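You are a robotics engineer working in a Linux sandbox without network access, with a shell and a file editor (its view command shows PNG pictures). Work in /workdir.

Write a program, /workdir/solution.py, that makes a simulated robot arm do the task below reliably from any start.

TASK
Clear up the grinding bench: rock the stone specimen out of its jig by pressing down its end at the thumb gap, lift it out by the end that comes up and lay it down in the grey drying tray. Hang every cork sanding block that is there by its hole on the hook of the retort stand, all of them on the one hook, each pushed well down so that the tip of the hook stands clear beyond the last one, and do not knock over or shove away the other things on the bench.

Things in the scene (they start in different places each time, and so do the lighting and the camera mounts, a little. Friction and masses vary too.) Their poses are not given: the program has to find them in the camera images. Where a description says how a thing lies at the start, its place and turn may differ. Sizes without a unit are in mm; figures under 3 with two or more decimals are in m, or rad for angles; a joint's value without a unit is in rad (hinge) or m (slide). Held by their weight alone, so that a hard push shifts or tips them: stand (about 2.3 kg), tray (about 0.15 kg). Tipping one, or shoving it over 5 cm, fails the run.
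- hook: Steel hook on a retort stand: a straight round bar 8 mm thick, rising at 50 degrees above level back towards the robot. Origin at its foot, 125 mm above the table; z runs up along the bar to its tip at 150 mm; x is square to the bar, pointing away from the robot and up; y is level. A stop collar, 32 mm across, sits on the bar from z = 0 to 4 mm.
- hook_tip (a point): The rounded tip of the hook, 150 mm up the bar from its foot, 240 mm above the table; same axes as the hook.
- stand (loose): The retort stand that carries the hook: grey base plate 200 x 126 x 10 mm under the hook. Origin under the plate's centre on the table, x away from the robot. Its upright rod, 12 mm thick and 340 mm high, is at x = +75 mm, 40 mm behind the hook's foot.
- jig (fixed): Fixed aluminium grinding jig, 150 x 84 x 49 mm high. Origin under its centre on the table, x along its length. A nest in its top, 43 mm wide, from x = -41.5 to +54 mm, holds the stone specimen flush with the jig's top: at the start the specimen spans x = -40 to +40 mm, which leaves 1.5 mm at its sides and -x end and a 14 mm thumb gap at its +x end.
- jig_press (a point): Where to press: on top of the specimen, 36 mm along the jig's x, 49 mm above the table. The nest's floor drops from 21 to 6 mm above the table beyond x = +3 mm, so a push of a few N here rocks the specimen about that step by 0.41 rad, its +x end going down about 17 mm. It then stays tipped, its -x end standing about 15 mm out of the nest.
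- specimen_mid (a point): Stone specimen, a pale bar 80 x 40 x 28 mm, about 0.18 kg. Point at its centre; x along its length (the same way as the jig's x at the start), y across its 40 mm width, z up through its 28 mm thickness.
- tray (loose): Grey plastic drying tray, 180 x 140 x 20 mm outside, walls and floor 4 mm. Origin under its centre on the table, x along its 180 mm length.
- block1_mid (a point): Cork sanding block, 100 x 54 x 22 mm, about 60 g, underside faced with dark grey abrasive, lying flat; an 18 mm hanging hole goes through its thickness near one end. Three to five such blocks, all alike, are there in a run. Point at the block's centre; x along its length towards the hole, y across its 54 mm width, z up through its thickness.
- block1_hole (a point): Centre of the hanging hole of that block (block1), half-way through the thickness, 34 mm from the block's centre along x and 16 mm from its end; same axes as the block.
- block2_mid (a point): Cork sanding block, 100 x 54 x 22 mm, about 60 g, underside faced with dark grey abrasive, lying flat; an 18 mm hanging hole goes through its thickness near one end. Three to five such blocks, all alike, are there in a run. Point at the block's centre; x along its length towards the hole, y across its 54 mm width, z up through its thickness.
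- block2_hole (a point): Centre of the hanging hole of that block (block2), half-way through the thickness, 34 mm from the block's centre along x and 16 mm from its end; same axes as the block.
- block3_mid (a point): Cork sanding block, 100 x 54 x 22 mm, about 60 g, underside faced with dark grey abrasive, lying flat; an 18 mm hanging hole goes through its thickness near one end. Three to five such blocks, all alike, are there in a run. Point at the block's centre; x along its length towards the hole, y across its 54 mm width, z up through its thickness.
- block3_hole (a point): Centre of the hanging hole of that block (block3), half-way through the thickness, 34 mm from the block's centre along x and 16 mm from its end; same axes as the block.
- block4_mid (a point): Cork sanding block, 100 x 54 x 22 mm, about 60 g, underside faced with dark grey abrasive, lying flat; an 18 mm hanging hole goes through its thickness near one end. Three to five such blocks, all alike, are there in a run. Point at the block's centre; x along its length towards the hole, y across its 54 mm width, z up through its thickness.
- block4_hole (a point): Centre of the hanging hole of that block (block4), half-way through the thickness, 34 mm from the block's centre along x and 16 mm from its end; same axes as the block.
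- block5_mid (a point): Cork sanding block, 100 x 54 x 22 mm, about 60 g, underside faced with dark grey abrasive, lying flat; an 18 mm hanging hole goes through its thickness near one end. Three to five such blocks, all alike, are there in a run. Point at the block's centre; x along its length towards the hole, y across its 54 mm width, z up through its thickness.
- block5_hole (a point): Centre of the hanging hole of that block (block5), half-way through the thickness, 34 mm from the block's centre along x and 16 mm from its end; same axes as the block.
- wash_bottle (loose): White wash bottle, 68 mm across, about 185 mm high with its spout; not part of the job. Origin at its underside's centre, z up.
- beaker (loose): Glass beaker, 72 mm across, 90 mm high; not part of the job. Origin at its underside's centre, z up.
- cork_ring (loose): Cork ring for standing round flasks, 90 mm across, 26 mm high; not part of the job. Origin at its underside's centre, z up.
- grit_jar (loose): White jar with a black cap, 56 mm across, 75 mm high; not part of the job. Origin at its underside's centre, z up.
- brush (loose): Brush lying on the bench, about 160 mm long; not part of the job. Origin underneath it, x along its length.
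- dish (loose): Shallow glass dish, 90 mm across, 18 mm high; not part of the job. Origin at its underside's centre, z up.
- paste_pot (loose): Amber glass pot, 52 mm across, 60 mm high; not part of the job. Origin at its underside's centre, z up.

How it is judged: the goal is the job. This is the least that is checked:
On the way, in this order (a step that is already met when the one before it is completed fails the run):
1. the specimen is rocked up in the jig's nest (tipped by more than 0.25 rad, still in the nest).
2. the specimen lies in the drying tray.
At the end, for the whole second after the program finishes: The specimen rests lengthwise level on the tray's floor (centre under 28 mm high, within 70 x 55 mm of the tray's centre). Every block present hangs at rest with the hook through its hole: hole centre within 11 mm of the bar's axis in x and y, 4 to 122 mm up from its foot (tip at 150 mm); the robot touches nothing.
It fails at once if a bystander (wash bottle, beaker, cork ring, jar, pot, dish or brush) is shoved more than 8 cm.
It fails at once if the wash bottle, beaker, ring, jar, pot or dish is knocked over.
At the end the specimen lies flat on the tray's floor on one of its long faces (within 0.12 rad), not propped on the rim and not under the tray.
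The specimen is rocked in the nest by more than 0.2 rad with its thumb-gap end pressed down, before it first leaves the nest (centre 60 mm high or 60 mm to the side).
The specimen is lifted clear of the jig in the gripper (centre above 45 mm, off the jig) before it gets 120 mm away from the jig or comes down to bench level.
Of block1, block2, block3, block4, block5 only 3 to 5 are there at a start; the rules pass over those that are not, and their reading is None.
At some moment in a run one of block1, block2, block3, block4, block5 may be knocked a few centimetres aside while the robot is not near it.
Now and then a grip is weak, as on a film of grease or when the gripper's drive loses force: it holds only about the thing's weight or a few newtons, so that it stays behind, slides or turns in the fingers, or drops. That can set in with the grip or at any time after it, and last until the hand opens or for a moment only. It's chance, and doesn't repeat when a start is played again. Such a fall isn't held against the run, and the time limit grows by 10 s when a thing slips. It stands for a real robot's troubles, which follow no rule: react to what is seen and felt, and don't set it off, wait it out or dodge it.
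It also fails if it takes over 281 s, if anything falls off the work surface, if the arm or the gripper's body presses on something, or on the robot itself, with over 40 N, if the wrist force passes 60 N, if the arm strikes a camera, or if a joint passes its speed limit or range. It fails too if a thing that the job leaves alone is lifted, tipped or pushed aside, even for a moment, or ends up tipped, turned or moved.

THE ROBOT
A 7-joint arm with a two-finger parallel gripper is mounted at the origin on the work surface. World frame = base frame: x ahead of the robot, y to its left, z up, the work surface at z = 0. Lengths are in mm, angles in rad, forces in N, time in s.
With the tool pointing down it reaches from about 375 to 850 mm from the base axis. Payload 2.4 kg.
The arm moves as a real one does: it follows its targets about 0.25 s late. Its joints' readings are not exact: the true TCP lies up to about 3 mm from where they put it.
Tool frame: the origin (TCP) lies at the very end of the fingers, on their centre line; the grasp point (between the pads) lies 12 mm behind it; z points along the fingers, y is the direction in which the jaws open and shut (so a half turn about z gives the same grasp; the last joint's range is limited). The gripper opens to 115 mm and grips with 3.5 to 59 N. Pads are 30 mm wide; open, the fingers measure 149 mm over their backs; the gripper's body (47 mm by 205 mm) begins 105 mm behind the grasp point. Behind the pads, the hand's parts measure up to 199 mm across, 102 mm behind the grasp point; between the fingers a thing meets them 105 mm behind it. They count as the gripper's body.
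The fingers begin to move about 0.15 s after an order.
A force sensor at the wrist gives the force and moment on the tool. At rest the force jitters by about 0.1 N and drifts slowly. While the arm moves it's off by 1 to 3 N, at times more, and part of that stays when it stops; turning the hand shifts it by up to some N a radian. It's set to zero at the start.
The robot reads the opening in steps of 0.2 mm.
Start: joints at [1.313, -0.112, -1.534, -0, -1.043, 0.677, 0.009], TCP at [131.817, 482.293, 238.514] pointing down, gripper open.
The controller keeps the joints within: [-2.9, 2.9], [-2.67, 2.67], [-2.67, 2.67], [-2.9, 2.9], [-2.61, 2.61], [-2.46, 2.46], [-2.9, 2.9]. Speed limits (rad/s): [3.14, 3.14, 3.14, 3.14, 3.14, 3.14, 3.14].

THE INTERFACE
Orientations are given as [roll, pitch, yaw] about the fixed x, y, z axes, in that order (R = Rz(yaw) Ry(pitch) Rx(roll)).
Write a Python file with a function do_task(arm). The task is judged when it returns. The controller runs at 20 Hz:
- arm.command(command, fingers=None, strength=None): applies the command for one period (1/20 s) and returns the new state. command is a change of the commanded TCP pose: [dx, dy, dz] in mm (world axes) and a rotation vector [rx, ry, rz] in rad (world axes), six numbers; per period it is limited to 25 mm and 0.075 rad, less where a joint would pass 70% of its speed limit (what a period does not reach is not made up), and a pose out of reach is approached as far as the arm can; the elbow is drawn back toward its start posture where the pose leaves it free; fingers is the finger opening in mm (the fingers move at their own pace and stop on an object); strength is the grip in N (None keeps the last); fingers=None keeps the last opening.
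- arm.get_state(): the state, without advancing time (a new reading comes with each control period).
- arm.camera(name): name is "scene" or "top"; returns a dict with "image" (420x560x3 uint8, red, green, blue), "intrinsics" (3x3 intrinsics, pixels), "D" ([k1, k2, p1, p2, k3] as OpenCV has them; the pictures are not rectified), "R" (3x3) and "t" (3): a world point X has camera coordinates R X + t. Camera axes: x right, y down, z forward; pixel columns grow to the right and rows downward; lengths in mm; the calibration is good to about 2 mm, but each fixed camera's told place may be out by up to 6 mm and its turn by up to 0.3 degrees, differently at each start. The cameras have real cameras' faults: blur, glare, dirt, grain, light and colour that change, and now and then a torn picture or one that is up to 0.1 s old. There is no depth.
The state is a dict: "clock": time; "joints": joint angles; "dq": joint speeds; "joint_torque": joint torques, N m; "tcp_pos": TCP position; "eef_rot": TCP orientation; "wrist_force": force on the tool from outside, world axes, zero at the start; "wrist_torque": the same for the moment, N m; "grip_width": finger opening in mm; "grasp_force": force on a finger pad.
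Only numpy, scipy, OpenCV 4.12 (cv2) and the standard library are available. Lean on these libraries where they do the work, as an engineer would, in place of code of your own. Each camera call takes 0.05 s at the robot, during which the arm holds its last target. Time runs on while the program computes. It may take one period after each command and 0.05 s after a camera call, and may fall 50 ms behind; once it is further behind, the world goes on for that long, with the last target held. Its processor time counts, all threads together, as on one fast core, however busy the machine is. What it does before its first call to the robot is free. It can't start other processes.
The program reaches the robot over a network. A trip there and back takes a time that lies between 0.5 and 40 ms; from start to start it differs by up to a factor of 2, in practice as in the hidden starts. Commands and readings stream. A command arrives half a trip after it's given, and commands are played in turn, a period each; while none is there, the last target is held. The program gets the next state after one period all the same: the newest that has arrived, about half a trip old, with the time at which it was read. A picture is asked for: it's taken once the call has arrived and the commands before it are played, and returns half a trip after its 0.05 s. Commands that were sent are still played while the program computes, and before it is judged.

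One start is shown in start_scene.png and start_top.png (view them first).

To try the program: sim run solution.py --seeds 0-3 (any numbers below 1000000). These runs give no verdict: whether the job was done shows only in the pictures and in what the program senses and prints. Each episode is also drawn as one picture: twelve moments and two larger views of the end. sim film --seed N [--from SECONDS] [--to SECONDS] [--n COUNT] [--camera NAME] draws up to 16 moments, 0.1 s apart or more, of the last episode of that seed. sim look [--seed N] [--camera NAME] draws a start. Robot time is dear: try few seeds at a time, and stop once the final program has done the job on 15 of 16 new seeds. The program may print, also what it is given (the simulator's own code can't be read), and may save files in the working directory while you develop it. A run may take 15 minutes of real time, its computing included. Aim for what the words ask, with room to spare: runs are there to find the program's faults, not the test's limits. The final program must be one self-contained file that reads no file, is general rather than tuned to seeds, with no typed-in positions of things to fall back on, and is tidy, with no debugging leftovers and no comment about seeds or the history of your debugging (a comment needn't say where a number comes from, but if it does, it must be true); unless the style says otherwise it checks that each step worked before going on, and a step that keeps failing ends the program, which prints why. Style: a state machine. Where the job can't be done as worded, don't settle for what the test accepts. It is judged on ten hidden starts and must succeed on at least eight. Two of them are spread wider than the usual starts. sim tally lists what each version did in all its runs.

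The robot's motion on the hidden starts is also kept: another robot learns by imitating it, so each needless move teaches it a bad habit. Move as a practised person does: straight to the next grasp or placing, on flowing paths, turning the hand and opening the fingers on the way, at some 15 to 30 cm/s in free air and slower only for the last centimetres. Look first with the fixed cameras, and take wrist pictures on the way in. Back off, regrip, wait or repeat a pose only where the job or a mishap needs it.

```bash
cd /workdir; ls -la; sim --help; nproc; python3 -c "import cv2,scipy,numpy,sys;print(cv2.__version__,scipy.__version__,numpy.__version__,sys.version)"
```

View /workdir/start_scene.png

View /workdir/start_top.png

```text
total 564
drwxr-xr-x  3 agent agent   4096 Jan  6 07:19 .
drwxr-xr-x 23 root  root    4096 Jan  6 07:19 ..
drwxr-xr-x  2 agent agent   4096 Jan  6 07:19 pics
-rw-r--r--  1 agent agent 237898 Jan  1  1970 start_scene.png
-rw-r--r--  1 agent agent 319492 Jan  1  1970 start_top.png
usage: sim [-h] {run,look,film,tally} ...

positional arguments:
  {run,look,film,tally}

options:
  -h, --help            show this help message and exit
4
4.12.0 1.16.1 2.3.5 3.13.15 (main, Aug  5 2026, 12:25:43) [GCC 15.3.0]
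```

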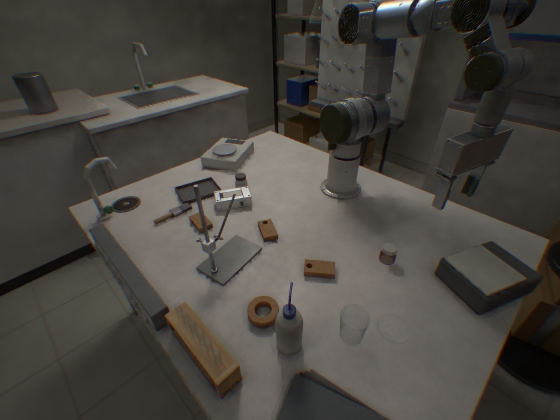

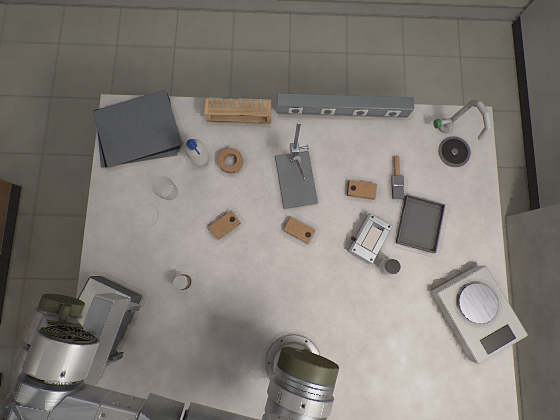

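```bash
cd /workdir; for c in run look film tally; do sim $c --help; done; ls pics; sim tally
cat > probe.py <<'E'
import numpy as np, cv2, pickle, os, time
def do_task(arm):
    s=arm.get_state(); print(s)
    d={'top':[],'scene':[]}
    for i in range(6):
        for n in d: d[n].append(arm.camera(n))
    for n in d:
        c=d[n][0]; print(n,{k:v for k,v in c.items() if k!='image'}, 'C',-np.array(c['R']).T@c['t'])
    print(arm.get_state()['clock'])
    k=0
    while os.path.exists(f'data/p{k}.pkl'): k+=1
    pickle.dump(d,open(f'data/p{k}.pkl','wb')); print('saved',k)
E
mkdir -p data; time sim run probe.py --seeds 0-1; ls data pics
```

```text
usage: sim run [-h] [--seeds SEEDS] [--film] program

positional arguments:
  program

options:
  -h, --help     show this help message and exit
  --seeds SEEDS
  --film
usage: sim look [-h] [--seed SEED] [--camera CAMERA]

options:
  -h, --help       show this help message and exit
  --seed SEED
  --camera CAMERA
usage: sim film [-h] [--seed SEED] [--from START] [--to STOP] [--n N]
                [--camera CAMERA]

options:
  -h, --help       show this help message and exit
  --seed SEED
  --from START
  --to STOP
  --n N
  --camera CAMERA
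usage: sim tally [-h] [program]

positional arguments:
  program

options:
  -h, --help  show this help message and exit
no runs yet
seed 0: ran (2.02 s)
  peaks (forces smoothed over 0.04 s; joint_speed as a share of its limit): {'wrist_N': 1.15, 'joint_speed': 0.01}
  printed:
    {'clock': 0.0, 'joints': array([ 1.31277501e+00, -1.06687505e-01, -1.54427556e+00,  1.35353396e-03,
           -1.04546657e+00,  6.76744081e-01,  8.80996312e-03]), 'dq': array([-4.23677506e-03,  1.94950414e-02, -2.84731179e-02,  3.08027178e-03,
           -8.21511719e-03,  7.90961789e-03,  1.90900178e-05]), 'joint_torque': array([-1.74359300e-02, -3.36450527e+01,  3.90875603e+01, -1.70180339e+00,
            2.74621858e+00,  1.01873580e-01,  2.31362706e-02]), 'tcp_pos': array([129.67958788, 476.69676507, 230.01369825]), 'eef_rot': array([ 3.14041135, -0.01821703, -1.83742486]), 'wrist_force': array([0., 0., 0.]), 'wrist_torque': array([-0.00407125, -0.00263343, -0.0061238 ]), 'grasp_force': 0.0, 'grip_width': 115.37}
    top {'intrinsics': array([[360.955,   0.   , 279.5  ],
           [  0.   , 360.955, 209.5  ],
           [  0.   ,   0.   ,   1.   ]]), 'D': array([-0.,  0.,  0.,  0.,  0.]), 'R': array([[-0.00731779, -0.99997155,  0.00183237],
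           [-0.98856515,  0.00695829, -0.15063373],
           [ 0.15061669, -0.00291372, -0.98858794]]), 't': array([  53.62885735,  495.57573967, 1223.68563637])} C [ 305.99386843   53.74445079 1284.27302053]
    scene {'intrinsics': array([[294.62222222,   0.        , 279.5       ],
           [  0.        , 294.62222222, 209.5       ],
           [  0.        ,   0.        ,   1.        ]]), 'D': array([ 0.003 , -0.0001,  0.    ,  0.    ,  0.    ]), 'R': array([[-0.7555905 ,  0.65499109,  0.00834663],
           [ 0.40140262,  0.47304787, -0.78428416],
           [-0.5176475 , -0.58924731, -0.62034562]]), 't': array([ 305.43326754, -101.88910369, 1371.4987979 ])} C [981.63394773 656.29432597 768.34391607]
    0.725
    saved 0
seed 1: ran (2.14 s)
  peaks (forces smoothed over 0.04 s; joint_speed as a share of its limit): {'wrist_N': 1.15, 'joint_speed': 0.01}
  printed:
    {'clock': 0.0, 'joints': array([ 1.31278056e+00, -1.06682421e-01, -1.54428330e+00,  1.34801243e-03,
           -1.04546500e+00,  6.76758754e-01,  8.79899890e-03]), 'dq': array([-0.00398958,  0.02012282, -0.02524803,  0.00454264, -0.00800293,
            0.0066265 ,  0.00050338]), 'joint_torque': array([-1.40655840e-02, -3.36199741e+01,  3.90996164e+01, -1.67195015e+00,
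            2.76855826e+00,  1.11505510e-01,  2.27436075e-02]), 'tcp_pos': array([129.67737891, 476.68872285, 230.00740339]), 'eef_rot': array([ 3.14041685, -0.01824289, -1.83740917]), 'wrist_force': array([0., 0., 0.]), 'wrist_torque': array([ 0.00604303, -0.01382617,  0.00409061]), 'grasp_force': 0.0, 'grip_width': 115.37}
    top {'intrinsics': array([[360.955,   0.   , 279.5  ],
           [  0.   , 360.955, 209.5  ],
           [  0.   ,   0.   ,   1.   ]]), 'D': array([-0.,  0.,  0.,  0.,  0.]), 'R': array([[-1.99401628e-02, -9.99793306e-01, -3.96674102e-03],
           [-9.87026695e-01,  2.03174375e-02, -1.59265517e-01],
           [ 1.59313192e-01,  7.39498947e-04, -9.87227816e-01]]), 't': array([  75.23411539,  491.33289134, 1242.65299056])} C [ 288.48784605   64.31699906 1305.33241877]
    scene {'intrinsics': array([[294.62222222,   0.        , 279.5       ],
           [  0.        , 294.62222222, 209.5       ],
           [  0.        ,   0.        ,   1.        ]]), 'D': array([ 0.003 , -0.0001,  0.    ,  0.    ,  0.    ]), 'R': array([[-0.73660368,  0.67629502,  0.00632997],
           [ 0.40953008,  0.45345932, -0.79161844],
           [-0.538238  , -0.58051674, -0.61098296]]), 't': array([ 291.14557193, -113.18792832, 1344.41383699])} C [984.42736865 634.88056123 729.9693453 ]
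    0.8333
    saved 1
2 run
data:
p0.pkl
p1.pkl

pics:

real	0m7.508s
user	0m0.019s
sys	0m0.016s
```

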